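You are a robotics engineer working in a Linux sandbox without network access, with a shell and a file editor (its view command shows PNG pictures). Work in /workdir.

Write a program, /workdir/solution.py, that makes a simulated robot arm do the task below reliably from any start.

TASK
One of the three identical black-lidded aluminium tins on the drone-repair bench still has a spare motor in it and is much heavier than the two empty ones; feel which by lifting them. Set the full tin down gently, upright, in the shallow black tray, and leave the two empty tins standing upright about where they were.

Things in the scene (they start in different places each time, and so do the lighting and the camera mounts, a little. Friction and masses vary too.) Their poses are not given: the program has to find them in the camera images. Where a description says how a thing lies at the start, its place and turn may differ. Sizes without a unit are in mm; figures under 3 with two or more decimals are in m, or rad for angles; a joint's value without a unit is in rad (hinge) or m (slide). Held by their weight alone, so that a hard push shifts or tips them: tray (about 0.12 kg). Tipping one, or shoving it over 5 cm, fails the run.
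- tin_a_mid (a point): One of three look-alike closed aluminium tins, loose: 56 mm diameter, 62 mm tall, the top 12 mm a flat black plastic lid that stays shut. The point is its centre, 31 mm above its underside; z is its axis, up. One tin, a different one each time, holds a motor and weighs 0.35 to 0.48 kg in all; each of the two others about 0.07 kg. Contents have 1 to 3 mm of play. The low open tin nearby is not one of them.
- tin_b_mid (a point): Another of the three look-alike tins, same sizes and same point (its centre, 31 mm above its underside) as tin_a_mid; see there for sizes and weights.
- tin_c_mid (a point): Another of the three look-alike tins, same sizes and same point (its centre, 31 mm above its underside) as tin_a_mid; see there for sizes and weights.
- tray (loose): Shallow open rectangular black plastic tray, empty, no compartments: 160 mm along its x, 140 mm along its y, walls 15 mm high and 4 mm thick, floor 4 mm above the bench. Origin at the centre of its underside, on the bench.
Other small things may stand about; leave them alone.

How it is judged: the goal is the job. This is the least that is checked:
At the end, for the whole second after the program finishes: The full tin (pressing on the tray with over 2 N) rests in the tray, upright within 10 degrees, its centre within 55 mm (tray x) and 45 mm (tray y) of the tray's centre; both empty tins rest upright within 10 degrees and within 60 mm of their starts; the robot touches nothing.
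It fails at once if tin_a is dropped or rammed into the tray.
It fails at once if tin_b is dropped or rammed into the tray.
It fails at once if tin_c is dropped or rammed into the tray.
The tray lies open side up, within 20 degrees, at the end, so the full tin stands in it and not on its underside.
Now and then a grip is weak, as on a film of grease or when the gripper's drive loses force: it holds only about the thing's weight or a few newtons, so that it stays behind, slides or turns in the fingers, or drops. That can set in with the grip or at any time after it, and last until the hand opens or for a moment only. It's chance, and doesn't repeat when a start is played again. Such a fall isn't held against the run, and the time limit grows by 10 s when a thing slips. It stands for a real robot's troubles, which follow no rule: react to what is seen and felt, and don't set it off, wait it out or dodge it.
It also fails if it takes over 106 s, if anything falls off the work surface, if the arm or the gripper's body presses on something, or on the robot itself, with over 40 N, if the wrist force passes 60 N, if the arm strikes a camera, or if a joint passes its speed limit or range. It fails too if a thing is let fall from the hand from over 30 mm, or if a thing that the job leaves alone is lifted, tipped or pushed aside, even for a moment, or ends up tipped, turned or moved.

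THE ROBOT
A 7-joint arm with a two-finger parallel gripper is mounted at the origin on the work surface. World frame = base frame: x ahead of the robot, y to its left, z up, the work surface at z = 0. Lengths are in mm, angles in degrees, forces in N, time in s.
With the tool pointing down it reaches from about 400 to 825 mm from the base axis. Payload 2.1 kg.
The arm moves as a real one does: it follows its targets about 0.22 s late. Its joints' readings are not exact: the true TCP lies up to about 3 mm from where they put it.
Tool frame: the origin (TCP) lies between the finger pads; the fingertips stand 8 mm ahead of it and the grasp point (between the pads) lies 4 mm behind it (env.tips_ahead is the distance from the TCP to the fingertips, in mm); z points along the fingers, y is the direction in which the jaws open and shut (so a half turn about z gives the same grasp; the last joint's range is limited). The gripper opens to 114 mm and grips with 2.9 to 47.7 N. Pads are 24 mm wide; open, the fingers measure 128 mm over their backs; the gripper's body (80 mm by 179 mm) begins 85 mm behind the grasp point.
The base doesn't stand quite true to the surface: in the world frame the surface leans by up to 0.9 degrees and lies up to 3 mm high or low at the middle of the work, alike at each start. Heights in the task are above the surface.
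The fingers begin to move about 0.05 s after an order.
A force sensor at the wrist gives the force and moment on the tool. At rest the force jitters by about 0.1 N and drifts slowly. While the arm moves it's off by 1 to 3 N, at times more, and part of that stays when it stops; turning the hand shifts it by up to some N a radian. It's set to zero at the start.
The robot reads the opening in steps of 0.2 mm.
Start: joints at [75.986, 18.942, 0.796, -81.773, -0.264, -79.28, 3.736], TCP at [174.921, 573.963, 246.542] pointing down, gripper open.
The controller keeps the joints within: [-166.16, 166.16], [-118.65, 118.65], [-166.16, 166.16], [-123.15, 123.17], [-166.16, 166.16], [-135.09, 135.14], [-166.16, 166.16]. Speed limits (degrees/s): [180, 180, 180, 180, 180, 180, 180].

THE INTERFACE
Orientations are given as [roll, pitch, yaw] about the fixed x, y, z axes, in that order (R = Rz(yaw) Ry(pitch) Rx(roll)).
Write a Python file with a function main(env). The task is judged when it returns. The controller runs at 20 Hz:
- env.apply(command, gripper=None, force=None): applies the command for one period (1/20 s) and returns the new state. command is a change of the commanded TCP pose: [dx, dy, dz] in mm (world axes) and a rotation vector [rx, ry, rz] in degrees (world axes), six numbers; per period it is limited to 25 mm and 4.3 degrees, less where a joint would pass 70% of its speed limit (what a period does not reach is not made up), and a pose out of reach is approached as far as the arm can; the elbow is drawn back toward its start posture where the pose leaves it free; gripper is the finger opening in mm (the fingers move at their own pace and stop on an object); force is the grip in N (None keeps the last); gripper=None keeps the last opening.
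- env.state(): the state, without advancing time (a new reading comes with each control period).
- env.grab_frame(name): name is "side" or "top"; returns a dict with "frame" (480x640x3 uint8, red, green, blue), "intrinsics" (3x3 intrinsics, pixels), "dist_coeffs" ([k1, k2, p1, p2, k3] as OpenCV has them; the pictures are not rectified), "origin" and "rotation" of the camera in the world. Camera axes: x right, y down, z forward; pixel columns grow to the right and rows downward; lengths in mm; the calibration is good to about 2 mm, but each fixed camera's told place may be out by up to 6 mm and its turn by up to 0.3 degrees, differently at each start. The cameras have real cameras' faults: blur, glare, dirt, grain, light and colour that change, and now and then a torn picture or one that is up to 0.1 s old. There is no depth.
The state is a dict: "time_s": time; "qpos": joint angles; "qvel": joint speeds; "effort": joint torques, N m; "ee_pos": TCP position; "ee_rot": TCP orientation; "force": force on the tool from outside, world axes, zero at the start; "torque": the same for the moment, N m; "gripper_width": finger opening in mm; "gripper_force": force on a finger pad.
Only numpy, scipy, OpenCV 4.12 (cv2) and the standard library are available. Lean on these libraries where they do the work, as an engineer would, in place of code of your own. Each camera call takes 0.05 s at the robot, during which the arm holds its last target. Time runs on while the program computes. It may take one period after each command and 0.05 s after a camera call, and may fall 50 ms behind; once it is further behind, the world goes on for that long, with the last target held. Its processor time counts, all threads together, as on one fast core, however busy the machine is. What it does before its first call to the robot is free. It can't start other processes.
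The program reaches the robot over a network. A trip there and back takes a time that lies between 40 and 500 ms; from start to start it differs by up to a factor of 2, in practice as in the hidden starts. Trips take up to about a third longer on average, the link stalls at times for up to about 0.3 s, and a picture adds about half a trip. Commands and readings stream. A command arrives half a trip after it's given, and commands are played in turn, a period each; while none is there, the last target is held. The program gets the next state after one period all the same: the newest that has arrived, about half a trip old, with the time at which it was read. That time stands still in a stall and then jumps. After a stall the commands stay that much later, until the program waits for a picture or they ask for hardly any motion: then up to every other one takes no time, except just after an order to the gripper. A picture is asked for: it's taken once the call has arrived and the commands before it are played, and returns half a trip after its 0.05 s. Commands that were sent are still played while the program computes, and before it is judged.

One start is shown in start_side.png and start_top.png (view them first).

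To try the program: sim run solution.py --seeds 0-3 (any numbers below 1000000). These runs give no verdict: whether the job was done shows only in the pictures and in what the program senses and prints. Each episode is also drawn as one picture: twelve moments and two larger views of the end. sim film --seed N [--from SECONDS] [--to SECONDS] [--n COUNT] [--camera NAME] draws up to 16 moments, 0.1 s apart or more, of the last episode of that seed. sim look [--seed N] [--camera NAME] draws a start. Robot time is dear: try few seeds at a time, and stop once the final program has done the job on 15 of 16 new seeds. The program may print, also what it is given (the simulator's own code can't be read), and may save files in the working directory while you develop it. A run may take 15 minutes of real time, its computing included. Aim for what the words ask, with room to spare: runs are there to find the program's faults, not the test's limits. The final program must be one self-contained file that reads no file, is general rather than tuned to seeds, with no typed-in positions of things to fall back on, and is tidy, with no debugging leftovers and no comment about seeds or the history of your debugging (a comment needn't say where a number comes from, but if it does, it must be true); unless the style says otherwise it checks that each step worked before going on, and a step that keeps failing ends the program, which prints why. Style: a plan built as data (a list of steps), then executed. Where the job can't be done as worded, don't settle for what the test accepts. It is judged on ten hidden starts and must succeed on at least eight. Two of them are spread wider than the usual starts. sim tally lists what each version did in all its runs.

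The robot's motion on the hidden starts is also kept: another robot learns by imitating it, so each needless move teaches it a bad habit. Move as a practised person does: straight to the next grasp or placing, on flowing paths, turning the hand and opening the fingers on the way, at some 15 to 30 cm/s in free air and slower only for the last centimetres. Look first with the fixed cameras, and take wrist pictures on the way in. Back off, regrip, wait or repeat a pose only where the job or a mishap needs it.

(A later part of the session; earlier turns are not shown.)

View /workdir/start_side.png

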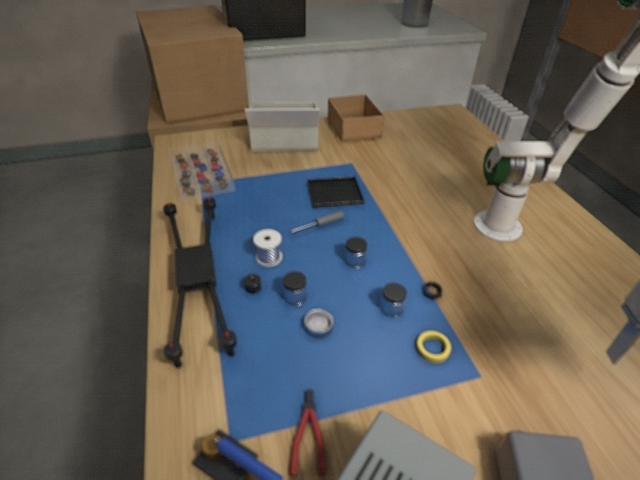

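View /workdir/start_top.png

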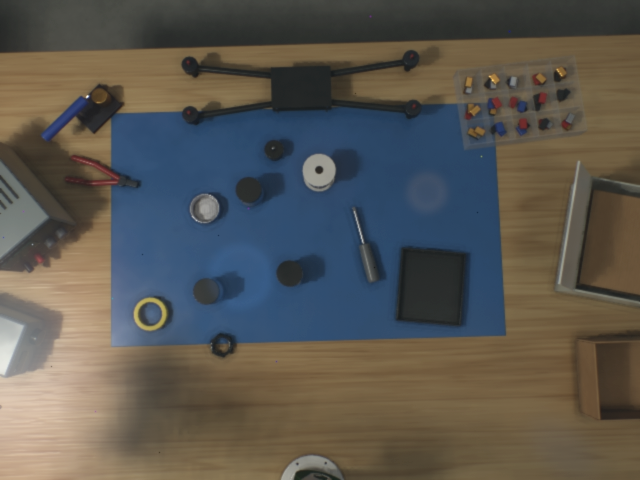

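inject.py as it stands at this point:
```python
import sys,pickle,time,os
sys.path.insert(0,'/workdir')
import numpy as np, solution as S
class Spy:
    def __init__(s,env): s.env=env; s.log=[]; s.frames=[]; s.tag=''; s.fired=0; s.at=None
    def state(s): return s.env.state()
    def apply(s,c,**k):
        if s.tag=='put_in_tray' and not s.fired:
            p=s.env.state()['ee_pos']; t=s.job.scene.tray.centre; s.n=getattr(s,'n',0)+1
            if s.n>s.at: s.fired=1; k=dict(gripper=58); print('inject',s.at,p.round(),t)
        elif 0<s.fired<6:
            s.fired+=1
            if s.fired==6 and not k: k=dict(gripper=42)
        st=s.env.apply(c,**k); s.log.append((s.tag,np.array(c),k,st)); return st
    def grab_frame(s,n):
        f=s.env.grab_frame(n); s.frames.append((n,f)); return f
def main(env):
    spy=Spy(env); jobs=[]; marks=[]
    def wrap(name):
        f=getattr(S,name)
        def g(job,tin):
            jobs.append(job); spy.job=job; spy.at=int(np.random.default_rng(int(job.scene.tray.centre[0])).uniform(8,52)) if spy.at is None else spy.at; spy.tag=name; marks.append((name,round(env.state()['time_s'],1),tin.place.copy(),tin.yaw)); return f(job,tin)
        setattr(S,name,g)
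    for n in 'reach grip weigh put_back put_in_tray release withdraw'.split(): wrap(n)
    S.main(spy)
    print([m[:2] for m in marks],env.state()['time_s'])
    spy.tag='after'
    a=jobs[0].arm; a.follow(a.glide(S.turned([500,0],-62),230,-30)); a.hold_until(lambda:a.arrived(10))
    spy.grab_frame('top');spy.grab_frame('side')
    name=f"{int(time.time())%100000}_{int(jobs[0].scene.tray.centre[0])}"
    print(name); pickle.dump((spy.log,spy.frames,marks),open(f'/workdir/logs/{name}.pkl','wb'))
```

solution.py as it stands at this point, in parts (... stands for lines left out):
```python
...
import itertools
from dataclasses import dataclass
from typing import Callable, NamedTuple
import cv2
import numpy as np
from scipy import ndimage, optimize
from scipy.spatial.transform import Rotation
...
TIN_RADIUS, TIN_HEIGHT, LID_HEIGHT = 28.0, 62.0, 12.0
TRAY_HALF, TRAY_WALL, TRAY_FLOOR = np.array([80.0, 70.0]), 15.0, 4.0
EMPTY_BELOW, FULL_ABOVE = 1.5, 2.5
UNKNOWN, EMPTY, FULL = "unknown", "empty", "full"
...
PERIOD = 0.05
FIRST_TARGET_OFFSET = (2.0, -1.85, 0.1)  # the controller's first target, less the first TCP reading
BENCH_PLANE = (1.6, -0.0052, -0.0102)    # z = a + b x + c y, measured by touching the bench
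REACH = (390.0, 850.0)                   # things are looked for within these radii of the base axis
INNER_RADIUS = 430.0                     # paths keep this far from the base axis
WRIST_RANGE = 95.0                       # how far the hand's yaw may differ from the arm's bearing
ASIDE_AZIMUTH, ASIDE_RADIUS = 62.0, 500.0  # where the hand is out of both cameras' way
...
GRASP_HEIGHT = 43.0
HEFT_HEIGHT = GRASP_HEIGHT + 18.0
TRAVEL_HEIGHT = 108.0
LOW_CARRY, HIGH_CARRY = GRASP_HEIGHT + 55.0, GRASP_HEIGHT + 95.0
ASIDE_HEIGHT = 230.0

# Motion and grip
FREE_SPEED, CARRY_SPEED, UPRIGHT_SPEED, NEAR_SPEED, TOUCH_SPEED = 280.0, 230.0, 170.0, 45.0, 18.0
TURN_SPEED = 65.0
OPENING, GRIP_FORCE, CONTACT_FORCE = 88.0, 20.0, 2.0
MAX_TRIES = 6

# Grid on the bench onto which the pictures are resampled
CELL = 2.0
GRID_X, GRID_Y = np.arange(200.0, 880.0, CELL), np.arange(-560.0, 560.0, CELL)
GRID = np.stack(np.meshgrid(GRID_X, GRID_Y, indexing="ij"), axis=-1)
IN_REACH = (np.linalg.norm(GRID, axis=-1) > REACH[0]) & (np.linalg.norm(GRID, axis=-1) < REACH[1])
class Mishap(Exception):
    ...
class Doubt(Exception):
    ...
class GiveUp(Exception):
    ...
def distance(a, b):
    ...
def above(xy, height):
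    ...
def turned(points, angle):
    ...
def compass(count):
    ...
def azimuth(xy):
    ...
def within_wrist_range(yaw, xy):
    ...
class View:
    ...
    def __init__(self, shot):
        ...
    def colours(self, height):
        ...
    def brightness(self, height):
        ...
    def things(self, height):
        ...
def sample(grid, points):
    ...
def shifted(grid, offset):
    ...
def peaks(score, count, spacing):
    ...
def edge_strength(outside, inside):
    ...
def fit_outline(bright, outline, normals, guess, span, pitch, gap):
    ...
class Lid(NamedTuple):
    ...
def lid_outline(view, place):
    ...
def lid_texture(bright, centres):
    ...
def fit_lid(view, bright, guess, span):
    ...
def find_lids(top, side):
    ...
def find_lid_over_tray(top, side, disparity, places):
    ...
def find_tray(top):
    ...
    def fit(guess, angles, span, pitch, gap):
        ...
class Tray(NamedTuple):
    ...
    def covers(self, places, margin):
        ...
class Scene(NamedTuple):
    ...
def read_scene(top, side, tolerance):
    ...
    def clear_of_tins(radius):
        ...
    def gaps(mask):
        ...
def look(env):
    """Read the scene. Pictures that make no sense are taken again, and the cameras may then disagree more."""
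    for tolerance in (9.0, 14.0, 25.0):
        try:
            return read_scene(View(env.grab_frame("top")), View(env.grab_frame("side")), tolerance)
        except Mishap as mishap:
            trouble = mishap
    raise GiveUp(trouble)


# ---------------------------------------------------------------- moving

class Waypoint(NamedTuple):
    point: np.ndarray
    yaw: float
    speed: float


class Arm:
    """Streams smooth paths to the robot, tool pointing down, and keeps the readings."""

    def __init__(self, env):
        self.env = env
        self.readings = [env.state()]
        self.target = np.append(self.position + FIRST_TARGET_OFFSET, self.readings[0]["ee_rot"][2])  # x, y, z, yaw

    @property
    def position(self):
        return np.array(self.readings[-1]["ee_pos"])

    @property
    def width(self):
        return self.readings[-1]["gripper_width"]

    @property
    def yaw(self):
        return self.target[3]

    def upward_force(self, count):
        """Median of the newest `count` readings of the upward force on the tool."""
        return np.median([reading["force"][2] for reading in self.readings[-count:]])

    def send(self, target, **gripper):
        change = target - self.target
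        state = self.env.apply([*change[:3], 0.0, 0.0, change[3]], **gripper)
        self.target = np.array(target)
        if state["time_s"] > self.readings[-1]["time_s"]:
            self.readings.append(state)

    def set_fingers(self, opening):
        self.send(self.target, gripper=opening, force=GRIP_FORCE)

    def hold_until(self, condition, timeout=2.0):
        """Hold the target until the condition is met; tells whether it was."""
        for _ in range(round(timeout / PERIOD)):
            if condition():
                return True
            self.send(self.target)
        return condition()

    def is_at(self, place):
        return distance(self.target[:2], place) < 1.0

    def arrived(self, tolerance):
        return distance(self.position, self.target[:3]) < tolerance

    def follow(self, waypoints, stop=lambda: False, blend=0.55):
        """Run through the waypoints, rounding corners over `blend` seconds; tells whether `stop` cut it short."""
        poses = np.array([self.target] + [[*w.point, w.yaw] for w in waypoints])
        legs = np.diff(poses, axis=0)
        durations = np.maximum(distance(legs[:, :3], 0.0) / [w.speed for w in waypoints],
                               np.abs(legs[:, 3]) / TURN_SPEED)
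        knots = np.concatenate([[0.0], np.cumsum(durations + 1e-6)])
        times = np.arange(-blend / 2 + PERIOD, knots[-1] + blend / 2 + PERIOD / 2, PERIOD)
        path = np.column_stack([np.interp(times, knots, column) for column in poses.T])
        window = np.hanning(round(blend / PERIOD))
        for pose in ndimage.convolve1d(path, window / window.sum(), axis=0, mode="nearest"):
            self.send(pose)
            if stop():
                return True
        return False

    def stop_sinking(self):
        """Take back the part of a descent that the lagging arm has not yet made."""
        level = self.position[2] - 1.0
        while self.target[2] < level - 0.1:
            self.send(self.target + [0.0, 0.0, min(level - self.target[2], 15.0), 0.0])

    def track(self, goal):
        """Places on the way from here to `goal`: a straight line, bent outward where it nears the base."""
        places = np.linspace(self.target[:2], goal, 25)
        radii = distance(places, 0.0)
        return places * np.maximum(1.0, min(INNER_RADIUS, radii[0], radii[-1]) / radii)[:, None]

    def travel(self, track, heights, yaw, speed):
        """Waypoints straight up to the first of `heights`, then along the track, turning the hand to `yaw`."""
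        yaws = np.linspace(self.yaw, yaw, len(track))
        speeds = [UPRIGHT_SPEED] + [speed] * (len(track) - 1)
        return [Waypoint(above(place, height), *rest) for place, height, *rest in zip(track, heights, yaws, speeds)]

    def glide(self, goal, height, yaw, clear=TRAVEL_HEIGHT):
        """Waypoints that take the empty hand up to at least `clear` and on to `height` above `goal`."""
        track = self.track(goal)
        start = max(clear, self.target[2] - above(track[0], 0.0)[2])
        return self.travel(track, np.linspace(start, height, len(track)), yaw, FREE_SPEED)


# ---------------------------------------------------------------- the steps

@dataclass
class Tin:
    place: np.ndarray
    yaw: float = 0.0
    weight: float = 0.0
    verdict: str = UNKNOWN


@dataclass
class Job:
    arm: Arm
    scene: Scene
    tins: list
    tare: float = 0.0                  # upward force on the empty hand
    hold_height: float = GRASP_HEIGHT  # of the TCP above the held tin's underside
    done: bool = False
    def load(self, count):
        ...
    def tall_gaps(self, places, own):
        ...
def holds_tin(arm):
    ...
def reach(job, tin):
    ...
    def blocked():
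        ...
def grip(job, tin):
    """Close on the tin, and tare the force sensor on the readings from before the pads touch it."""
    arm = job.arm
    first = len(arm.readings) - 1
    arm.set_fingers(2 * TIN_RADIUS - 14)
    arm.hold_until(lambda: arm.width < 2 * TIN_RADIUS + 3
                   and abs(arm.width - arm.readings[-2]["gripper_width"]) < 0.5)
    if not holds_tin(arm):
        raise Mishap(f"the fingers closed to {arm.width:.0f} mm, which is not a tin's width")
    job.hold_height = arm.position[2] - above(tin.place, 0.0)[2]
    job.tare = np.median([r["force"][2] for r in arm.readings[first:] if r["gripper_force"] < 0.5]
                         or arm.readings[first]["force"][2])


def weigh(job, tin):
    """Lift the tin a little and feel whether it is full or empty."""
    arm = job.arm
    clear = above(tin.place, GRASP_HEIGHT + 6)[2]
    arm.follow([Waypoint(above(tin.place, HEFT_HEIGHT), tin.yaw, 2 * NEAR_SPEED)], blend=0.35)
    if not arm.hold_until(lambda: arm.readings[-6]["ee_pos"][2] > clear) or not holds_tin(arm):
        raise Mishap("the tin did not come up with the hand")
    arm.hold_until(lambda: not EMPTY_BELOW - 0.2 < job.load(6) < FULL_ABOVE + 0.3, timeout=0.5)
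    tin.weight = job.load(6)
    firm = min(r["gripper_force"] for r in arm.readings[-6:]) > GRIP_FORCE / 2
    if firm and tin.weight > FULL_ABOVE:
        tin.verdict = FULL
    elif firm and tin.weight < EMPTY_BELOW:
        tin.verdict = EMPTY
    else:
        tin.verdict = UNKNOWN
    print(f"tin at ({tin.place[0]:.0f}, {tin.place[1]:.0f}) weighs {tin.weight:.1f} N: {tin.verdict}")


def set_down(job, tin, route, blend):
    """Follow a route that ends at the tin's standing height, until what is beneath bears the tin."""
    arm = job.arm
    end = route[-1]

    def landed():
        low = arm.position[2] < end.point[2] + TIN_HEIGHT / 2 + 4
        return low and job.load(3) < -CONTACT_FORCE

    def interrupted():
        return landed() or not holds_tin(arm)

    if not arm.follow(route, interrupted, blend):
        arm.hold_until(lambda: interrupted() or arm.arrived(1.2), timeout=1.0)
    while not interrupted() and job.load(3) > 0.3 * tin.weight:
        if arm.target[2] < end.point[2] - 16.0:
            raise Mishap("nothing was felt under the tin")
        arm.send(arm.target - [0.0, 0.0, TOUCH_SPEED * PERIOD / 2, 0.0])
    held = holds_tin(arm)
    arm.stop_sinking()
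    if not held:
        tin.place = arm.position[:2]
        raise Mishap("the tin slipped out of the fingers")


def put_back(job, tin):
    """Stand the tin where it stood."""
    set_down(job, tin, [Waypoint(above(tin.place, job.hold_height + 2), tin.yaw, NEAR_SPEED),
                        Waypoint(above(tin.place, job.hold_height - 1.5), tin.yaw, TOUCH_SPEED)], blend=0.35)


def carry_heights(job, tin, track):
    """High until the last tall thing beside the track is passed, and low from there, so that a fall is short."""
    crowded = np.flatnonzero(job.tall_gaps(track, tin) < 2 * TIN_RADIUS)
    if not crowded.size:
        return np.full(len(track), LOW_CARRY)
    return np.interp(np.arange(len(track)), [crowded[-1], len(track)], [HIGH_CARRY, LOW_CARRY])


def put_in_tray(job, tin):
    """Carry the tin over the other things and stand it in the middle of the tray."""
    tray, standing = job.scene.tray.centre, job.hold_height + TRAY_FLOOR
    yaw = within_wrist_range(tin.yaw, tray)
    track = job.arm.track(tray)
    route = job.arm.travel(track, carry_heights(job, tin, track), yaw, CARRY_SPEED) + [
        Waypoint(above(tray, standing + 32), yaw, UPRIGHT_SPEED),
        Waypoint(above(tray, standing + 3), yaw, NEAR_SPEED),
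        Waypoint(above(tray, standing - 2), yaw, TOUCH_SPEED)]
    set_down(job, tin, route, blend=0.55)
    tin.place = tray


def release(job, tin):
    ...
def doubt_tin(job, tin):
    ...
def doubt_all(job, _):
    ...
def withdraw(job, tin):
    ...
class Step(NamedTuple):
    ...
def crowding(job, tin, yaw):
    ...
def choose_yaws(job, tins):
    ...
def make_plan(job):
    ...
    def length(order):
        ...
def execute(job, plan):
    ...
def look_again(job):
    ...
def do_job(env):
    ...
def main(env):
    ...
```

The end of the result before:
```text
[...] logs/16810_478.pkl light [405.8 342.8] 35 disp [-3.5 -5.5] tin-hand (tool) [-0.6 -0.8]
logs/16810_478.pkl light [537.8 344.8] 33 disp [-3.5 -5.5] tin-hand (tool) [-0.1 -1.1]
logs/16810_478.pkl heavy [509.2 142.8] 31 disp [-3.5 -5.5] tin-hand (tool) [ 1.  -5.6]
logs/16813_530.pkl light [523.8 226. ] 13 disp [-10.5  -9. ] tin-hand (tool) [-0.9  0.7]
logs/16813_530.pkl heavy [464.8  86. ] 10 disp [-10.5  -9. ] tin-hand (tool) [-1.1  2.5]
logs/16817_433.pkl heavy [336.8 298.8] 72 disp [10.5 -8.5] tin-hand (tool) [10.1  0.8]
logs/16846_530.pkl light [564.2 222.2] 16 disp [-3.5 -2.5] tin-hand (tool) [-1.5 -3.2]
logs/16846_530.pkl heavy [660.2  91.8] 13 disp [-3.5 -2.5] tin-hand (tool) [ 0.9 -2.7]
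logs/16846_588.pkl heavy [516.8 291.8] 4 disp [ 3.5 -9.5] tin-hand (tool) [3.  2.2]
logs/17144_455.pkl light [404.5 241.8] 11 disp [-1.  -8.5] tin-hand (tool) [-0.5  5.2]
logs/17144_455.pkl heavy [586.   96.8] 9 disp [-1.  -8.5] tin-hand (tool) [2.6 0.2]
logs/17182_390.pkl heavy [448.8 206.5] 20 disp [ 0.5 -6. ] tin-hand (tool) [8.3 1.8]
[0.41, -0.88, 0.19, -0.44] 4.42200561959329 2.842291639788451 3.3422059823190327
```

```bash
cd /workdir; python - <<'E'
s=open('solution.py').read()
def rep(a,b):
    global s
    assert s.count(a)==1,a
    s=s.replace(a,b)
a=s.index("def set_down(");b=s.index("def put_back(")
s=s[:a]+'''def set_down(job, tin, route, blend):
    """Follow a route that ends at the tin's standing height, until what is beneath bears the tin.

    After a weak grip the tin may hang lower in the fingers, so the last stretch is then crept.
    """
    arm = job.arm
    bottom = route[-1].point[2]

    def landed():
        return arm.position[2] < bottom + MAX_SLIDE + 5 and job.load(3) < -CONTACT_FORCE

    def ended():
        return landed() or not holds_tin(arm)

    def may_touch_early():
        near = distance(arm.target[:3], route[-1].point) < MAX_SLIDE
        return near and not arm.gripped_firmly(since=job.grip_reading)

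    def borne():
        return arm.position[2] < bottom + 3 and job.load(3) < 0.3 * tin.weight

    if not arm.follow(route, lambda: ended() or may_touch_early(), blend):
        arm.hold_until(lambda: ended() or arm.arrived(1.2), timeout=1.0)
    while not (ended() or borne()):
        if arm.target[2] < bottom - 16.0:
            raise Mishap("nothing was felt under the tin")
        arm.send(arm.target - [0.0, 0.0, CREEP_SPEED * PERIOD, 0.0])
    held = holds_tin(arm)
    arm.stop_sinking()
    if not held:
        tin.place = arm.position[:2]
        raise Mishap("the tin slipped out of the fingers")


'''+s[b:]
rep('''    def send(self''','''    def gripped_firmly(self, since):
        """Whether the pads have kept their force from reading number `since` on."""
        return all(reading["gripper_force"] > 0.6 * GRIP_FORCE for reading in self.readings[since:])

    def send(self''')
rep('''    firm = min(r["gripper_force"] for r in arm.readings[-6:]) > GRIP_FORCE / 2
''','''    firm = arm.gripped_firmly(since=-6)
''')
rep('''    job.hold_height = arm''','''    job.grip_reading = len(arm.readings) + 1
    job.hold_height = arm''')
rep('''    done: bool''','''    grip_reading: int = 0              # number of the first reading with the tin in hand
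    done: bool''')
rep("level = self.position[2] - 1.0","level = self.position[2] - 0.3")
rep("standing + 32)","standing + MAX_SLIDE)")
rep('''FREE_SPEED, CARRY_SPEED, UPRIGHT_SPEED, NEAR_SPEED, TOUCH_SPEED = 280.0, 230.0, 170.0, 45.0, 18.0
''','''FREE_SPEED, CARRY_SPEED, VERTICAL_SPEED = 280.0, 230.0, 170.0
NEAR_SPEED, TOUCH_SPEED, CREEP_SPEED = 45.0, 18.0, 12.0
''')
s=s.replace("UPRIGHT_SPEED","VERTICAL_SPEED")
rep("MAX_TRIES = 6","MAX_SLIDE = 30.0  # a tin that slides further down leaves the fingers\nMAX_TRIES = 6")
open('solution.py','w').write(s)
E
cat solution.py; awk 'length>120' solution.py
```

```text
"""Find the full one of three look-alike tins by lifting them, and stand it in the tray.

The two fixed cameras locate the tins and the tray. From that a plan (a list of steps) is
built and executed. Each step checks its own effect. After an unclear weighing a new plan is
built; after a mishap the robot first clears the view and looks again. A tin that has fallen
on its side is not set up again: the program then stops and says so. Units: mm, degrees, N, s.
"""
import itertools
from dataclasses import dataclass
from typing import Callable, NamedTuple

import cv2
import numpy as np
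from scipy import ndimage, optimize
from scipy.spatial.transform import Rotation

# The things
TIN_RADIUS, TIN_HEIGHT, LID_HEIGHT = 28.0, 62.0, 12.0
TRAY_HALF, TRAY_WALL, TRAY_FLOOR = np.array([80.0, 70.0]), 15.0, 4.0
EMPTY_BELOW, FULL_ABOVE = 1.5, 2.5
UNKNOWN, EMPTY, FULL = "unknown", "empty", "full"

# The robot and its bench
PERIOD = 0.05
FIRST_TARGET_OFFSET = (2.0, -1.85, 0.1)  # the controller's first target, less the first TCP reading
BENCH_PLANE = (1.6, -0.0052, -0.0102)    # z = a + b x + c y, measured by touching the bench
REACH = (390.0, 850.0)                   # things are looked for within these radii of the base axis
INNER_RADIUS = 430.0                     # paths keep this far from the base axis
WRIST_RANGE = 95.0                       # how far the hand's yaw may differ from the arm's bearing
ASIDE_AZIMUTH, ASIDE_RADIUS = 62.0, 500.0  # where the hand is out of both cameras' way

# Heights of the TCP above the bench
GRASP_HEIGHT = 43.0
HEFT_HEIGHT = GRASP_HEIGHT + 18.0
TRAVEL_HEIGHT = 108.0
LOW_CARRY, HIGH_CARRY = GRASP_HEIGHT + 55.0, GRASP_HEIGHT + 95.0
ASIDE_HEIGHT = 230.0

# Motion and grip
FREE_SPEED, CARRY_SPEED, VERTICAL_SPEED = 280.0, 230.0, 170.0
NEAR_SPEED, TOUCH_SPEED, CREEP_SPEED = 45.0, 18.0, 12.0
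TURN_SPEED = 65.0
OPENING, GRIP_FORCE, CONTACT_FORCE = 88.0, 20.0, 2.0
MAX_SLIDE = 30.0  # a tin that slides further down leaves the fingers
MAX_TRIES = 6

# Grid on the bench onto which the pictures are resampled
CELL = 2.0
GRID_X, GRID_Y = np.arange(200.0, 880.0, CELL), np.arange(-560.0, 560.0, CELL)
GRID = np.stack(np.meshgrid(GRID_X, GRID_Y, indexing="ij"), axis=-1)
IN_REACH = (np.linalg.norm(GRID, axis=-1) > REACH[0]) & (np.linalg.norm(GRID, axis=-1) < REACH[1])


class Mishap(Exception):
    """A step did not have the effect it should have, and things may have moved."""


class Doubt(Exception):
    """The weighing has to be repeated; nothing has moved."""


class GiveUp(Exception):
    """The job cannot be carried on."""


def distance(a, b):
    return np.linalg.norm(np.subtract(a, b), axis=-1)


def above(xy, height):
    """The world point `height` above the bench at `xy`."""
    return np.array([xy[0], xy[1], np.dot(BENCH_PLANE, (1.0, xy[0], xy[1])) + height])


def turned(points, angle):
    c, s = np.cos(np.radians(angle)), np.sin(np.radians(angle))
    return np.asarray(points) @ np.array([[c, s], [-s, c]])


def compass(count):
    """`count` unit vectors spread evenly round the circle."""
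    angles = np.linspace(0.0, 2 * np.pi, count, endpoint=False)
    return np.column_stack([np.cos(angles), np.sin(angles)])


def azimuth(xy):
    return np.degrees(np.arctan2(xy[1], xy[0]))


def within_wrist_range(yaw, xy):
    return np.clip(yaw, azimuth(xy) - WRIST_RANGE, azimuth(xy) + WRIST_RANGE)


# ---------------------------------------------------------------- seeing

class View:
    """One picture from a fixed camera."""

    def __init__(self, shot):
        self.image = cv2.GaussianBlur(shot["frame"].astype(np.float32), (0, 0), 0.7)
        self.origin = np.array(shot["origin"], float)
        self.axes = Rotation.from_euler("xyz", shot["rotation"], degrees=True).as_matrix()
        self.intrinsics = np.array(shot["intrinsics"], float)
        self.distortion = np.array(shot["dist_coeffs"], float)

    def colours(self, height):
        """Log colours on the grid, true to place for whatever is `height` above the bench."""
        corner = above(GRID[0, 0], height)
        cell_to_ray = self.axes.T @ np.column_stack(
            [above(GRID[0, 1], height) - corner, above(GRID[1, 0], height) - corner, corner - self.origin])
        maps = cv2.initUndistortRectifyMap(self.intrinsics, self.distortion, np.linalg.inv(cell_to_ray),
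                                           np.eye(3), (len(GRID_Y), len(GRID_X)), cv2.CV_32FC1)
        return np.log(cv2.remap(self.image, *maps, cv2.INTER_LINEAR, borderMode=cv2.BORDER_REPLICATE) + 8.0)

    def brightness(self, height):
        red, green, blue = cv2.split(self.colours(height))
        return np.maximum(np.maximum(red, green), blue)

    def things(self, height):
        """Mask of what looks like neither the blue mat nor the light wood."""
        red, _, blue = cv2.split(cv2.blur(self.colours(height), (3, 3)))
        wood, mat = np.percentile((blue - red)[::4, ::4], (12, 80))
        blueness = (blue - red - wood) / (mat - wood)
        dark = red < np.percentile(red[::4, ::4], 85) - 0.8
        return np.uint8((blueness < 0.62) & ((blueness > 0.15) | dark))


def sample(grid, points):
    cells = np.moveaxis((points - GRID[0, 0]) / CELL, -1, 0)
    return ndimage.map_coordinates(grid, cells, order=1, mode="nearest")


def shifted(grid, offset):
    """The grid whose value at p is that of `grid` at p + offset."""
    matrix = np.float32([[1, 0, offset[1] / CELL], [0, 1, offset[0] / CELL]])
    return cv2.warpAffine(grid, matrix, grid.shape[::-1], flags=cv2.INTER_LINEAR | cv2.WARP_INVERSE_MAP,
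                          borderMode=cv2.BORDER_REPLICATE)


def peaks(score, count, spacing):
    """The places of the `count` highest peaks within reach that lie at least `spacing` apart."""
    score, places = np.where(IN_REACH, score, score.min()), []
    for _ in range(count):
        row, column = np.unravel_index(np.argmax(score), score.shape)
        places.append(GRID[row, column])
        cv2.circle(score, (int(column), int(row)), int(spacing / CELL), float(score.min()), -1)
    return places


def edge_strength(outside, inside):
    """Near 1 where the inside is clearly darker than the outside."""
    return np.tanh((outside - inside) / 0.25)


def fit_outline(bright, outline, normals, guess, span, pitch, gap):
    """Slide an outline about `guess` onto the edge of a dark shape; gives (score, centre)."""
    steps = np.arange(-span, span + pitch / 2, pitch)
    centres = guess + np.stack(np.meshgrid(steps, steps), axis=-1).reshape(-1, 2)
    edge = centres[:, None] + outline
    scores = edge_strength(sample(bright, edge + gap * normals), sample(bright, edge - gap * normals)).mean(axis=1)
    return scores.max(), centres[scores.argmax()]


class Lid(NamedTuple):
    centre: np.ndarray
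    edge: float
    texture: float


def lid_outline(view, place):
    """Points and normals of a lid's silhouette: a disc, drawn out along the line of sight by the lid's height."""
    normals = compass(40)
    stretch = (place - view.origin[:2]) / (view.origin[2] - TIN_HEIGHT) * LID_HEIGHT / 2
    return TIN_RADIUS * normals + np.tanh(normals @ stretch)[:, None] * stretch, normals


def lid_texture(bright, centres):
    face = np.concatenate([radius * compass(12) for radius in (3, 8, 14, 20)])
    return sample(bright, centres[..., None, :] + face).std(axis=-1)


def fit_lid(view, bright, guess, span):
    outline, normals = lid_outline(view, guess)
    edge, centre = fit_outline(bright, outline, normals, guess, span, 2.0, 4.0)
    _, centre = fit_outline(bright, outline, normals, centre, 3.0, 0.5, 2.0)
    return Lid(centre, edge, lid_texture(bright, centre))


def find_lids(top, side):
    """Plain dark discs of a lid's size that both cameras see at lid height, best first, as (top, side) pairs."""
    top_bright, side_bright = (view.brightness(TIN_HEIGHT - LID_HEIGHT / 2) for view in (top, side))
    rims = sum(edge_strength(shifted(top_bright, (TIN_RADIUS + 4) * n), shifted(top_bright, (TIN_RADIUS - 4) * n))
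               for n in compass(16))
    rated = []
    for guess in peaks(rims, 8, 1.5 * TIN_RADIUS):
        a = fit_lid(top, top_bright, guess, 4.0)
        b = fit_lid(side, side_bright, a.centre, 22.0)
        rating = a.edge + b.edge - a.texture - b.texture - 3 * min(a.texture, b.texture)
        if rating > 1.0 and min(a.edge, b.edge) > 0.35:
            rated.append((rating, a, b))
    return [(a, b) for _, a, b in sorted(rated, key=lambda entry: -entry[0])]


def find_lid_over_tray(top, side, disparity, places):
    """The one of `places` that shows a lid. Against the black tray its edge is faint and of either sign."""
    face = sample(top.brightness(TIN_HEIGHT), places)
    rating = -np.maximum(0.0, face - np.percentile(face, 15) - 0.3)
    for view, shift in ((top, -disparity / 2), (side, disparity / 2)):
        bright = view.brightness(TRAY_FLOOR + TIN_HEIGHT - LID_HEIGHT / 2)
        outline, normals = lid_outline(view, places.mean(axis=0))
        edge = (places + shift)[:, None] + outline
        contrast = np.abs(sample(bright, edge + 3 * normals) - sample(bright, edge - 3 * normals))
        rating += np.tanh(contrast / 0.12).mean(axis=1) - 3 * lid_texture(bright, places + shift)
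    if rating.max() < 1.1:
        raise Mishap("only two upright tins are to be seen")
    return places[rating.argmax()]


def find_tray(top):
    """The tray's centre and turn."""
    bright = top.brightness(TRAY_WALL / 2)
    along = np.linspace(-0.8, 0.8, 7)
    sides = np.round(compass(4))
    outline = np.concatenate([(n + along[:, None] * n[::-1]) * TRAY_HALF for n in sides])
    normals = np.repeat(sides, len(along), axis=0)

    def fit(guess, angles, span, pitch, gap):
        return max(((*fit_outline(bright, turned(outline, a), turned(normals, a), guess, span, pitch, gap), a)
                    for a in angles), key=lambda result: result[0])

    floor = cv2.blur(bright, (55, 55))
    darkness = sum(edge_strength(shifted(bright, 115 * n), floor) for n in compass(12)) / 12 - floor / 2
    _, centre, angle = max((fit(guess, range(0, 180, 10), 24.0, 6.0, 9.0) for guess in peaks(darkness, 3, 110)),
                           key=lambda result: result[0])
    score, centre, angle = fit(centre, angle + np.arange(-6, 7, 2), 6.0, 2.0, 5.0)
    if score < 0.55:
        raise Mishap("the tray is not to be seen")
    return centre, angle


class Tray(NamedTuple):
    centre: np.ndarray
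    angle: float

    def covers(self, places, margin):
        """Whether the places lie within the tray's outline, grown by `margin`."""
        return (np.abs(turned(places - self.centre, -self.angle)) < TRAY_HALF + margin).all(axis=-1)


class Scene(NamedTuple):
    tins: list             # centres of the upright tins
    tray: Tray
    low_gaps: np.ndarray   # grid of distances to other things of any height
    tall_gaps: np.ndarray  # the same for things as tall as a tin


def read_scene(top, side, tolerance):
    """Locate everything. The top view gives the layout, shifted halfway to where the side view has it."""
    lids = find_lids(top, side)[:3]
    if len(lids) < 2:
        raise Mishap("fewer than two upright tins are to be seen")
    disparity = np.median([b.centre - a.centre for a, b in lids], axis=0)
    if max(distance(b.centre - a.centre, disparity) for a, b in lids) > tolerance:
        raise Mishap("the cameras disagree about a tin")
    tins = [a.centre + disparity / 2 for a, _ in lids]
    centre, angle = find_tray(top)
    tray = Tray(centre + disparity / 2, angle)

    def clear_of_tins(radius):
        return np.all([distance(GRID, tin) > radius for tin in tins], axis=0)

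    if len(tins) == 2:
        places = GRID[tray.covers(GRID, 45.0) & clear_of_tins(1.8 * TIN_RADIUS)]
        tins.append(find_lid_over_tray(top, side, disparity, places))
    elsewhere = ~tray.covers(GRID, 10.0) & clear_of_tins(TIN_RADIUS + 8)

    def gaps(mask):
        solid = cv2.morphologyEx(mask & elsewhere, cv2.MORPH_OPEN, np.ones((5, 5), np.uint8))
        return CELL * cv2.distanceTransform(1 - solid, cv2.DIST_L2, 3)

    low = shifted(top.things(TIN_HEIGHT / 3), -disparity / 2)
    tall = shifted(top.things(TIN_HEIGHT), -disparity / 2) & shifted(side.things(TIN_HEIGHT), disparity / 2)
    return Scene(tins, tray, gaps(low), gaps(tall))


def look(env):
    """Read the scene. Pictures that make no sense are taken again, and the cameras may then disagree more."""
    for tolerance in (9.0, 14.0, 25.0):
        try:
            return read_scene(View(env.grab_frame("top")), View(env.grab_frame("side")), tolerance)
        except Mishap as mishap:
            trouble = mishap
    raise GiveUp(trouble)


# ---------------------------------------------------------------- moving

class Waypoint(NamedTuple):
    point: np.ndarray
    yaw: float
    speed: float


class Arm:
    """Streams smooth paths to the robot, tool pointing down, and keeps the readings."""

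    def __init__(self, env):
        self.env = env
        self.readings = [env.state()]
        self.target = np.append(self.position + FIRST_TARGET_OFFSET, self.readings[0]["ee_rot"][2])  # x, y, z, yaw

    @property
    def position(self):
        return np.array(self.readings[-1]["ee_pos"])

    @property
    def width(self):
        return self.readings[-1]["gripper_width"]

    @property
    def yaw(self):
        return self.target[3]

    def upward_force(self, count):
        """Median of the newest `count` readings of the upward force on the tool."""
        return np.median([reading["force"][2] for reading in self.readings[-count:]])

    def gripped_firmly(self, since):
        """Whether the pads have kept their force from reading number `since` on."""
        return all(reading["gripper_force"] > 0.6 * GRIP_FORCE for reading in self.readings[since:])

    def send(self, target, **gripper):
        change = target - self.target
        state = self.env.apply([*change[:3], 0.0, 0.0, change[3]], **gripper)
        self.target = np.array(target)
        if state["time_s"] > self.readings[-1]["time_s"]:
            self.readings.append(state)

    def set_fingers(self, opening):
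        self.send(self.target, gripper=opening, force=GRIP_FORCE)

    def hold_until(self, condition, timeout=2.0):
        """Hold the target until the condition is met; tells whether it was."""
        for _ in range(round(timeout / PERIOD)):
            if condition():
                return True
            self.send(self.target)
        return condition()

    def is_at(self, place):
        return distance(self.target[:2], place) < 1.0

    def arrived(self, tolerance):
        return distance(self.position, self.target[:3]) < tolerance

    def follow(self, waypoints, stop=lambda: False, blend=0.55):
        """Run through the waypoints, rounding corners over `blend` seconds; tells whether `stop` cut it short."""
        poses = np.array([self.target] + [[*w.point, w.yaw] for w in waypoints])
        legs = np.diff(poses, axis=0)
        durations = np.maximum(distance(legs[:, :3], 0.0) / [w.speed for w in waypoints],
                               np.abs(legs[:, 3]) / TURN_SPEED)
        knots = np.concatenate([[0.0], np.cumsum(durations + 1e-6)])
        times = np.arange(-blend / 2 + PERIOD, knots[-1] + blend / 2 + PERIOD / 2, PERIOD)
        path = np.column_stack([np.interp(times, knots, column) for column in poses.T])
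        window = np.hanning(round(blend / PERIOD))
        for pose in ndimage.convolve1d(path, window / window.sum(), axis=0, mode="nearest"):
            self.send(pose)
            if stop():
                return True
        return False

    def stop_sinking(self):
        """Take back the part of a descent that the lagging arm has not yet made."""
        level = self.position[2] - 0.3
        while self.target[2] < level - 0.1:
            self.send(self.target + [0.0, 0.0, min(level - self.target[2], 15.0), 0.0])

    def track(self, goal):
        """Places on the way from here to `goal`: a straight line, bent outward where it nears the base."""
        places = np.linspace(self.target[:2], goal, 25)
        radii = distance(places, 0.0)
        return places * np.maximum(1.0, min(INNER_RADIUS, radii[0], radii[-1]) / radii)[:, None]

    def travel(self, track, heights, yaw, speed):
        """Waypoints straight up to the first of `heights`, then along the track, turning the hand to `yaw`."""
        yaws = np.linspace(self.yaw, yaw, len(track))
        speeds = [VERTICAL_SPEED] + [speed] * (len(track) - 1)
        return [Waypoint(above(place, height), *rest) for place, height, *rest in zip(track, heights, yaws, speeds)]

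    def glide(self, goal, height, yaw, clear=TRAVEL_HEIGHT):
        """Waypoints that take the empty hand up to at least `clear` and on to `height` above `goal`."""
        track = self.track(goal)
        start = max(clear, self.target[2] - above(track[0], 0.0)[2])
        return self.travel(track, np.linspace(start, height, len(track)), yaw, FREE_SPEED)


# ---------------------------------------------------------------- the steps

@dataclass
class Tin:
    place: np.ndarray
    yaw: float = 0.0
    weight: float = 0.0
    verdict: str = UNKNOWN


@dataclass
class Job:
    arm: Arm
    scene: Scene
    tins: list
    tare: float = 0.0                  # upward force on the empty hand
    hold_height: float = GRASP_HEIGHT  # of the TCP above the held tin's underside
    grip_reading: int = 0              # number of the first reading with the tin in hand
    done: bool = False

    def load(self, count):
        """The weight that hangs on the hand; negative when the hand presses down."""
        return self.tare - self.arm.upward_force(count)

    def tall_gaps(self, places, own):
        """Distances from the places to the nearest tall thing or tin other than `own`."""
        tins = [distance(places, tin.place) - TIN_RADIUS for tin in self.tins if tin is not own]
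        return np.min([sample(self.scene.tall_gaps, places), *tins], axis=0)


def holds_tin(arm):
    return abs(arm.width - 2 * TIN_RADIUS) < 3.0


def reach(job, tin):
    """Bring the open fingers down round the tin."""
    arm = job.arm
    arm.set_fingers(OPENING)
    free = arm.upward_force(5)
    route = []
    if not arm.is_at(tin.place):
        route += arm.glide(tin.place, TRAVEL_HEIGHT, tin.yaw)
        route += [Waypoint(above(tin.place, GRASP_HEIGHT + 12), tin.yaw, VERTICAL_SPEED)]
    route += [Waypoint(above(tin.place, GRASP_HEIGHT), tin.yaw, 2 * NEAR_SPEED)]

    def blocked():
        return arm.upward_force(3) - free > 7.0

    if not arm.follow(route, blocked):
        arm.hold_until(lambda: blocked() or arm.arrived(6.0))
    if blocked() or not arm.arrived(6.0):
        arm.stop_sinking()
        raise Mishap("the fingers did not get down round the tin")


def grip(job, tin):
    """Close on the tin, and tare the force sensor on the readings from before the pads touch it."""
    arm = job.arm
    first = len(arm.readings) - 1
    arm.set_fingers(2 * TIN_RADIUS - 14)
    arm.hold_until(lambda: arm.width < 2 * TIN_RADIUS + 3
                   and abs(arm.width - arm.readings[-2]["gripper_width"]) < 0.5)
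    if not holds_tin(arm):
        raise Mishap(f"the fingers closed to {arm.width:.0f} mm, which is not a tin's width")
    job.grip_reading = len(arm.readings) + 1
    job.hold_height = arm.position[2] - above(tin.place, 0.0)[2]
    job.tare = np.median([r["force"][2] for r in arm.readings[first:] if r["gripper_force"] < 0.5]
                         or arm.readings[first]["force"][2])


def weigh(job, tin):
    """Lift the tin a little and feel whether it is full or empty."""
    arm = job.arm
    clear = above(tin.place, GRASP_HEIGHT + 6)[2]
    arm.follow([Waypoint(above(tin.place, HEFT_HEIGHT), tin.yaw, 2 * NEAR_SPEED)], blend=0.35)
    if not arm.hold_until(lambda: arm.readings[-6]["ee_pos"][2] > clear) or not holds_tin(arm):
        raise Mishap("the tin did not come up with the hand")
    arm.hold_until(lambda: not EMPTY_BELOW - 0.2 < job.load(6) < FULL_ABOVE + 0.3, timeout=0.5)
    tin.weight = job.load(6)
    firm = arm.gripped_firmly(since=-6)
    if firm and tin.weight > FULL_ABOVE:
        tin.verdict = FULL
    elif firm and tin.weight < EMPTY_BELOW:
        tin.verdict = EMPTY
    else:
        tin.verdict = UNKNOWN
    print(f"tin at ({tin.place[0]:.0f}, {tin.place[1]:.0f}) weighs {tin.weight:.1f} N: {tin.verdict}")


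def set_down(job, tin, route, blend):
    """Follow a route that ends at the tin's standing height, until what is beneath bears the tin.

    After a weak grip the tin may hang lower in the fingers, so the last stretch is then crept.
    """
    arm = job.arm
    bottom = route[-1].point[2]

    def landed():
        return arm.position[2] < bottom + MAX_SLIDE + 5 and job.load(3) < -CONTACT_FORCE

    def ended():
        return landed() or not holds_tin(arm)

    def may_touch_early():
        near = distance(arm.target[:3], route[-1].point) < MAX_SLIDE
        return near and not arm.gripped_firmly(since=job.grip_reading)

    def borne():
        return arm.position[2] < bottom + 3 and job.load(3) < 0.3 * tin.weight

    if not arm.follow(route, lambda: ended() or may_touch_early(), blend):
        arm.hold_until(lambda: ended() or arm.arrived(1.2), timeout=1.0)
    while not (ended() or borne()):
        if arm.target[2] < bottom - 16.0:
            raise Mishap("nothing was felt under the tin")
        arm.send(arm.target - [0.0, 0.0, CREEP_SPEED * PERIOD, 0.0])
    held = holds_tin(arm)
    arm.stop_sinking()
    if not held:
        tin.place = arm.position[:2]
        raise Mishap("the tin slipped out of the fingers")


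def put_back(job, tin):
    """Stand the tin where it stood."""
    set_down(job, tin, [Waypoint(above(tin.place, job.hold_height + 2), tin.yaw, NEAR_SPEED),
                        Waypoint(above(tin.place, job.hold_height - 1.5), tin.yaw, TOUCH_SPEED)], blend=0.35)


def carry_heights(job, tin, track):
    """High until the last tall thing beside the track is passed, and low from there, so that a fall is short."""
    crowded = np.flatnonzero(job.tall_gaps(track, tin) < 2 * TIN_RADIUS)
    if not crowded.size:
        return np.full(len(track), LOW_CARRY)
    return np.interp(np.arange(len(track)), [crowded[-1], len(track)], [HIGH_CARRY, LOW_CARRY])


def put_in_tray(job, tin):
    """Carry the tin over the other things and stand it in the middle of the tray."""
    tray, standing = job.scene.tray.centre, job.hold_height + TRAY_FLOOR
    yaw = within_wrist_range(tin.yaw, tray)
    track = job.arm.track(tray)
    route = job.arm.travel(track, carry_heights(job, tin, track), yaw, CARRY_SPEED) + [
        Waypoint(above(tray, standing + MAX_SLIDE), yaw, VERTICAL_SPEED),
        Waypoint(above(tray, standing + 3), yaw, NEAR_SPEED),
        Waypoint(above(tray, standing - 2), yaw, TOUCH_SPEED)]
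    set_down(job, tin, route, blend=0.55)
    tin.place = tray


def release(job, tin):
    """Open the fingers."""
    job.arm.set_fingers(OPENING)
    if not job.arm.hold_until(lambda: job.arm.width > 2 * TIN_RADIUS + 4):
        raise Mishap("the fingers did not open")


def doubt_tin(job, tin):
    """Have this tin gripped and weighed anew."""
    raise Doubt("the grip was weak or the weight unclear")


def doubt_all(job, _):
    """One tin is full, so if all felt empty they are all weighed anew."""
    if all(tin.verdict == EMPTY for tin in job.tins):
        for tin in job.tins:
            tin.verdict = UNKNOWN
    raise Doubt("no tin felt full")


def withdraw(job, tin):
    """Rise clear of the tin, which must stay behind."""
    arm = job.arm
    arm.follow([Waypoint(above(tin.place, TRAVEL_HEIGHT + 15), arm.yaw, VERTICAL_SPEED)])
    if not arm.hold_until(lambda: arm.arrived(8.0)) or job.load(5) > 0.7 * tin.weight:
        raise Mishap("the hand did not come away empty")
    job.done = True


# ---------------------------------------------------------------- the plan

class Step(NamedTuple):
    action: Callable
    tin: Tin
    when: tuple = (UNKNOWN, EMPTY, FULL)  # the verdicts on the tin for which the step applies


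def crowding(job, tin, yaw):
    """Penalty for the open fingers coming near other things at this hand angle."""
    corners = np.array(list(itertools.product((-12.0, 0.0, 12.0), (-1.0, 1.0)))) * [1.0, OPENING / 2 + 7]
    fingers = tin.place + turned(corners, yaw)
    gaps = np.array([sample(job.scene.low_gaps, fingers).min(), job.tall_gaps(fingers, tin).min()])
    return np.maximum(0.0, 30.0 - gaps) ** 2 @ [0.03, 0.1]


def choose_yaws(job, tins):
    """Give each tin the hand angle that has room for the fingers with the least turning along the way."""
    turns = np.arange(-WRIST_RANGE, WRIST_RANGE + 1, 5.0)
    options = [[job.arm.yaw] if job.arm.is_at(tin.place) else azimuth(tin.place) + turns for tin in tins]
    cost, previous, price = 0.0, job.arm.yaw, 0.02
    for tin, yaws in zip(tins, np.ix_(*options)):
        room = np.reshape([crowding(job, tin, yaw) for yaw in yaws.flat], yaws.shape)
        cost = cost + room + price * np.abs(yaws - previous) + 0.03 * np.abs(yaws - azimuth(tin.place))
        previous, price = yaws, 0.1
    for tin, yaws, best in zip(tins, options, np.unravel_index(np.argmin(cost), cost.shape)):
        tin.yaw = yaws[best]


def make_plan(job):
    """Try the tins that may be full along the shortest way to the tray."""
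    tins = [t for t in job.tins if t.verdict == FULL] or [t for t in job.tins if t.verdict == UNKNOWN]

    def length(order):
        stops = np.array([job.arm.target[:2], *(tin.place for tin in order), job.scene.tray.centre])
        return distance(stops[1:], stops[:-1]).sum()

    tins = min(itertools.permutations(tins), key=length)
    choose_yaws(job, tins)
    plan = []
    for tin in tins:
        plan += [Step(reach, tin),
                 Step(grip, tin),
                 Step(weigh, tin),
                 Step(put_back, tin, when=(UNKNOWN, EMPTY)),
                 Step(put_in_tray, tin, when=(FULL,)),
                 Step(release, tin),
                 Step(withdraw, tin, when=(FULL,)),
                 Step(doubt_tin, tin, when=(UNKNOWN,))]
    return plan + [Step(doubt_all, tins[-1])]


def execute(job, plan):
    """Run the steps that apply, until the job is done."""
    for step in plan:
        if not job.done and step.tin.verdict in step.when:
            step.action(job, step.tin)


def look_again(job):
    """Take the hand out of the cameras' way and find the tins anew."""
    arm = job.arm
    arm.set_fingers(OPENING)
    aside = turned([ASIDE_RADIUS, 0.0], np.copysign(ASIDE_AZIMUTH, arm.target[1]))
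    arm.follow(arm.glide(aside, ASIDE_HEIGHT, within_wrist_range(arm.yaw, aside), clear=HIGH_CARRY))
    arm.hold_until(lambda: arm.arrived(15.0))
    job.scene = look(arm.env)
    places = np.array(job.scene.tins)
    _, matches = optimize.linear_sum_assignment([distance(places, tin.place) for tin in job.tins])
    for tin, place in zip(job.tins, places[matches]):
        tin.place = place
        if tin.verdict == FULL and job.scene.tray.covers(place, -TIN_RADIUS - 24):
            print("the full tin fell upright into the middle of the tray")
            job.done = True


def do_job(env):
    arm = Arm(env)
    scene = look(env)
    job = Job(arm, scene, [Tin(place) for place in scene.tins])
    for _ in range(MAX_TRIES):
        try:
            execute(job, make_plan(job))
        except Doubt as doubt:
            print(f"weighing again: {doubt}")
        except Mishap as mishap:
            print(f"looking again: {mishap}")
            look_again(job)
        if job.done:
            return
    raise GiveUp(f"{MAX_TRIES} tries went wrong, for the reasons above")


def main(env):
    cv2.setNumThreads(1)
    try:
        do_job(env)
        print("done: the full tin stands in the tray")
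    except GiveUp as reason:
        print(f"giving up: {reason}")
```

```bash
cd /workdir; python - <<'E'
s=open('solution.py').read()
def rep(a,b):
    global s
    assert s.count(a)==1,a
    s=s.replace(a,b)
rep("    free = arm.upward_force(5)\n","")
rep("return arm.upward_force(3) - free > 7.0","return not holds_tin(arm) and job.load(3) < -BLOCKED_FORCE")
rep("OPENING, GRIP_FORCE, CONTACT_FORCE = 88.0, 20.0, 2.0","OPENING, GRIP_FORCE = 88.0, 20.0\nCONTACT_FORCE, BLOCKED_FORCE = 2.0, 7.0")
rep("return not holds_tin(arm) and job.load(3) < -BLOCKED_FORCE","return job.load(2) < -BLOCKED_FORCE")
a=s.index("def doubt_all(");b=s.index("def withdraw(")
s=s[:a]+s[b:]
rep("    return plan + [Step(doubt_all, tins[-1])]","    return plan")
rep('''    """Try the tins that may be full along the shortest way to the tray."""
    tins = [t for t in job.tins if t.verdict == FULL] or [t for t in job.tins if t.verdict == UNKNOWN]
''','''    """Try the tins that may be full along the shortest way to the tray; all of them again if all felt empty."""
    tins = ([tin for tin in job.tins if tin.verdict == FULL]
            or [tin for tin in job.tins if tin.verdict == UNKNOWN] or job.tins)
''')
rep('''        if not job.done and step.tin.verdict in step.when:
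            step.action(job, step.tin)
''','''        if step.tin.verdict in step.when:
            step.action(job, step.tin)
        if job.done:
            return
    raise Doubt("no tin felt full")
''')
s=s.replace("doubt_tin","weigh_again")
rep('''FIRST_TARGET_OFFSET = (2.0, -1.85, 0.1)  # the controller's first target, less the first TCP reading
BENCH_PLANE = (1.6, -0.0052, -0.0102)    # z = a + b x + c y, measured by touching the bench
REACH = (390.0, 850.0)                   # things are looked for within these radii of the base axis
INNER_RADIUS = 430.0                     # paths keep this far from the base axis
WRIST_RANGE = 95.0                       # how''','''FIRST_TARGET_OFFSET = (2.0, -1.85, 0.1)    # the controller's first target, less the first TCP reading
BENCH_PLANE = (1.6, -0.0052, -0.0102)      # z = a + b x + c y, measured by touching the bench
REACH = (390.0, 850.0)                     # things are looked for within these radii of the base axis
INNER_RADIUS = 430.0                       # paths keep this far from the base axis
WRIST_RANGE = 95.0                         # how''')
rep("EMPTY_BELOW, FULL_ABOVE = 1.5, 2.5","EMPTY_BELOW, FULL_ABOVE = 1.5, 2.5  # weights; an empty tin has about 0.7 N, the full one 3.4 N or more")
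rep('''    def blocked():
        return job.load(2) < -BLOCKED_FORCE
''','''    def blocked():
        return arm.width > OPENING - 10 and job.load(3) < -BLOCKED_FORCE
''')
open('solution.py','w').write(s)
d=open('inject.py').read()
d=d.replace("k=dict(gripper=58)","k=dict(force=2.9)").replace("k=dict(gripper=42)","k=dict(force=20)").replace("uniform(8,52)","uniform(15,25)").replace("s.fired<6","s.fired<9").replace("s.fired==6","s.fired==9")
open('inject2.py','w').write(d)
E
sim run inject2.py --seeds 16-17; python - <<'E'
import pickle,numpy as np,glob
np.set_printoptions(precision=1,suppress=True,linewidth=200)
for f in sorted(glob.glob('logs/*'))[-2:]:
  log,fr,marks=pickle.load(open(f,'rb')); print(f)
  L=[l for l in log if l[0]=='put_in_tray']
  for t,c,k,s in L[-90::5]: print(t,round(s['time_s'],2),c[:3]*20,s['ee_pos'],s['force'],round(s['gripper_width'],1),round(s['gripper_force'],1))
E
```

```text
seed 16: ran (24.07 s, 0.12 s of it while the program computed)
  peaks (forces smoothed over 0.04 s; joint_speed as a share of its limit): {'wrist_N': 11.46, 'joint_speed': 0.18}
  printed:
    tin at (413, 200) weighs 0.7 N: empty
    tin at (524, 84) weighs 0.7 N: empty
    tin at (598, -80) weighs 4.4 N: full
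    inject 24 [ 545. -151.  100.] [ 496.  -214.5]
    done: the full tin stands in the tray
    [('reach', 0.5), ('grip', 3.4), ('weigh', 3.9), ('put_back', 4.8), ('release', 5.9), ('reach', 6.2), ('grip', 8.3), ('weigh', 8.8), ('put_back', 9.7), ('release', 10.9), ('reach', 11.2), ('grip', 13.4), ('weigh', 13.9), ('put_in_tray', 14.8), ('release', 18.9), ('withdraw', 19.2)] 20.2833
    17380_496
seed 17: ran (21.2 s, 0.12 s of it while the program computed)
  peaks (forces smoothed over 0.04 s; joint_speed as a share of its limit): {'wrist_N': 10.65, 'joint_speed': 0.18}
  printed:
    tin at (416, 118) weighs 0.5 N: empty
    tin at (562, 90) weighs 4.3 N: full
    inject 21 [563.  86. 122.] [ 562.   -333.75]
    done: the full tin stands in the tray
    [('reach', 0.6), ('grip', 3.7), ('weigh', 4.3), ('put_back', 5.2), ('release', 6.4), ('reach', 6.7), ('grip', 8.8), ('weigh', 9.4), ('put_in_tray', 10.3), ('release', 15.8), ('withdraw', 16.1)] 17.225
    17376_562
seed 16 drawn, picture: /workdir/pics/film_59_16.png
seed 17 drawn, picture: /workdir/pics/film_59_17.png
2 run
logs/17376_562.pkl
put_in_tray 11.32 [   0.3 -230.     2.3] [562.7  85.9 122.1] [ 1.   1.1 -3.7] 55.3 20.0
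put_in_tray 11.57 [   0.3 -230.     2.3] [561.9  43.8 134.8] [-0.6 -0.5 -3.9] 55.8 2.9
put_in_tray 11.82 [   0.3 -229.2   -9.3] [561.1 -13.5 136.9] [ 0.9 -0.4 -5.1] 55.8 2.9
put_in_tray 12.07 [   0.3 -227.4  -34.1] [560.8 -71.6 139.8] [ 1.4 -1.2 -4. ] 55.3 20.0
put_in_tray 12.32 [   0.3 -227.4  -34.5] [ 560.5 -128.5  136.3] [ 1.6  0.1 -4.3] 55.3 20.0
put_in_tray 12.57 [   0.3 -227.4  -34.5] [ 559.6 -186.7  128.7] [-0.   0.1 -4. ] 55.3 20.0
put_in_tray 12.82 [   0.2 -163.5  -71.7] [ 559.8 -243.7  120.3] [ 1.   0.4 -4.3] 55.3 20.0
put_in_tray 13.07 [  0.   -2.9 -85. ] [ 559.9 -299.2  110.9] [ 0.1 -0.8 -3.5] 55.3 20.0
put_in_tray 13.32 [  0.   0. -12.] [ 560.7 -330.3   89.5] [ 0.1 -0.8 -4.8] 55.3 20.0
put_in_tray 13.57 [  0.   0. -12.] [ 564.2 -333.6   75.3] [ 0.3 -0.1 -4.4] 55.3 20.0
put_in_tray 13.83 [  0.   0. -12.] [ 561.5 -332.8   69.4] [ 0.1 -0.1 -4.7] 55.3 20.0
put_in_tray 14.07 [  0.   0. -12.] [ 562.4 -333.8   66.1] [ 0.4 -0.4 -4.6] 55.3 20.0
put_in_tray 14.33 [  0.   0. -12.] [ 562.1 -333.8   62.8] [ 0.4 -0.3 -4.6] 55.3 20.0
put_in_tray 14.58 [  0.   0. -12.] [ 562.  -333.8   59.8] [ 0.5 -0.2 -4.5] 55.3 20.0
put_in_tray 14.82 [  0.   0. -12.] [ 562.  -333.8   56.9] [ 0.4 -0.  -4.4] 55.3 20.0
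put_in_tray 15.07 [  0.   0. -12.] [ 562.  -333.8   53.9] [ 0.9 -0.4 -4.4] 55.3 20.0
put_in_tray 15.32 [  0.   0. -12.] [ 562.  -333.8   50.9] [ 0.5 -0.  -4.7] 55.3 20.0
put_in_tray 15.57 [  0.   0. -12.] [ 562.  -333.8   47.9] [ 0.4  0.  -4.4] 55.3 20.0
logs/17380_496.pkl
put_in_tray 14.88 [-0.  0.  0.] [597.  -79.9  59.1] [-0.8  0.3 -3.7] 55.3 20.0
put_in_tray 15.13 [-0.4 -0.5 84.5] [596.1 -79.4  60. ] [-1.2  0.5 -3.9] 55.3 20.0
put_in_tray 15.38 [ -86.6 -115.2   65.1] [597.4 -79.4  65.5] [-1.5  0.3 -4.2] 55.3 20.0
put_in_tray 15.63 [-138.2 -183.8    2.6] [594.4 -84.2  88.4] [-0.5  2.7 -3.3] 55.3 20.0
put_in_tray 15.88 [-137.  -182.2    1.1] [ 566.8 -122.6   98.5] [-1.   1.1 -3.2] 55.3 20.0
put_in_tray 16.13 [-43.8 -58.3 -88.4] [ 531.4 -169.5  100.1] [ 0.1  0.6 -3.8] 55.3 20.0
put_in_tray 16.38 [  0.   0. -12.] [ 503.7 -206.3   93.1] [-1.   0.  -3.8] 55.8 2.9
put_in_tray 16.63 [  0.   0. -12.] [ 496.3 -214.7   78.5] [-1.   0.3 -4.1] 55.3 20.0
put_in_tray 16.88 [  0.   0. -12.] [ 496.3 -214.1   71.9] [-0.9 -0.1 -3.9] 55.3 20.0
put_in_tray 17.13 [  0.   0. -12.] [ 496.1 -214.3   68.3] [-1.1  0.6 -4. ] 55.3 20.0
put_in_tray 17.38 [  0.   0. -12.] [ 496.  -214.4   65.2] [-1.2  0.5 -3.7] 55.3 20.0
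put_in_tray 17.63 [  0.   0. -12.] [ 496.  -214.5   62.2] [-0.8  0.5 -3.9] 55.3 20.0
put_in_tray 17.88 [  0.   0. -12.] [ 496.  -214.5   59.2] [-0.8  0.3 -3.8] 55.3 20.0
put_in_tray 18.13 [  0.   0. -12.] [ 496.  -214.5   56.2] [-0.6  0.5 -3.6] 55.3 20.0
put_in_tray 18.38 [  0.   0. -12.] [ 496.  -214.5   53.2] [-0.7  0.5 -3.7] 55.3 20.0
put_in_tray 18.63 [  0.   0. -12.] [ 496.  -214.5   50.2] [-0.7  0.4 -3.5] 55.3 20.0
put_in_tray 18.88 [  0.   0. -12.] [ 496.4 -214.5   48.2] [-1.9  0.9  2.2] 55.3 20.0
```

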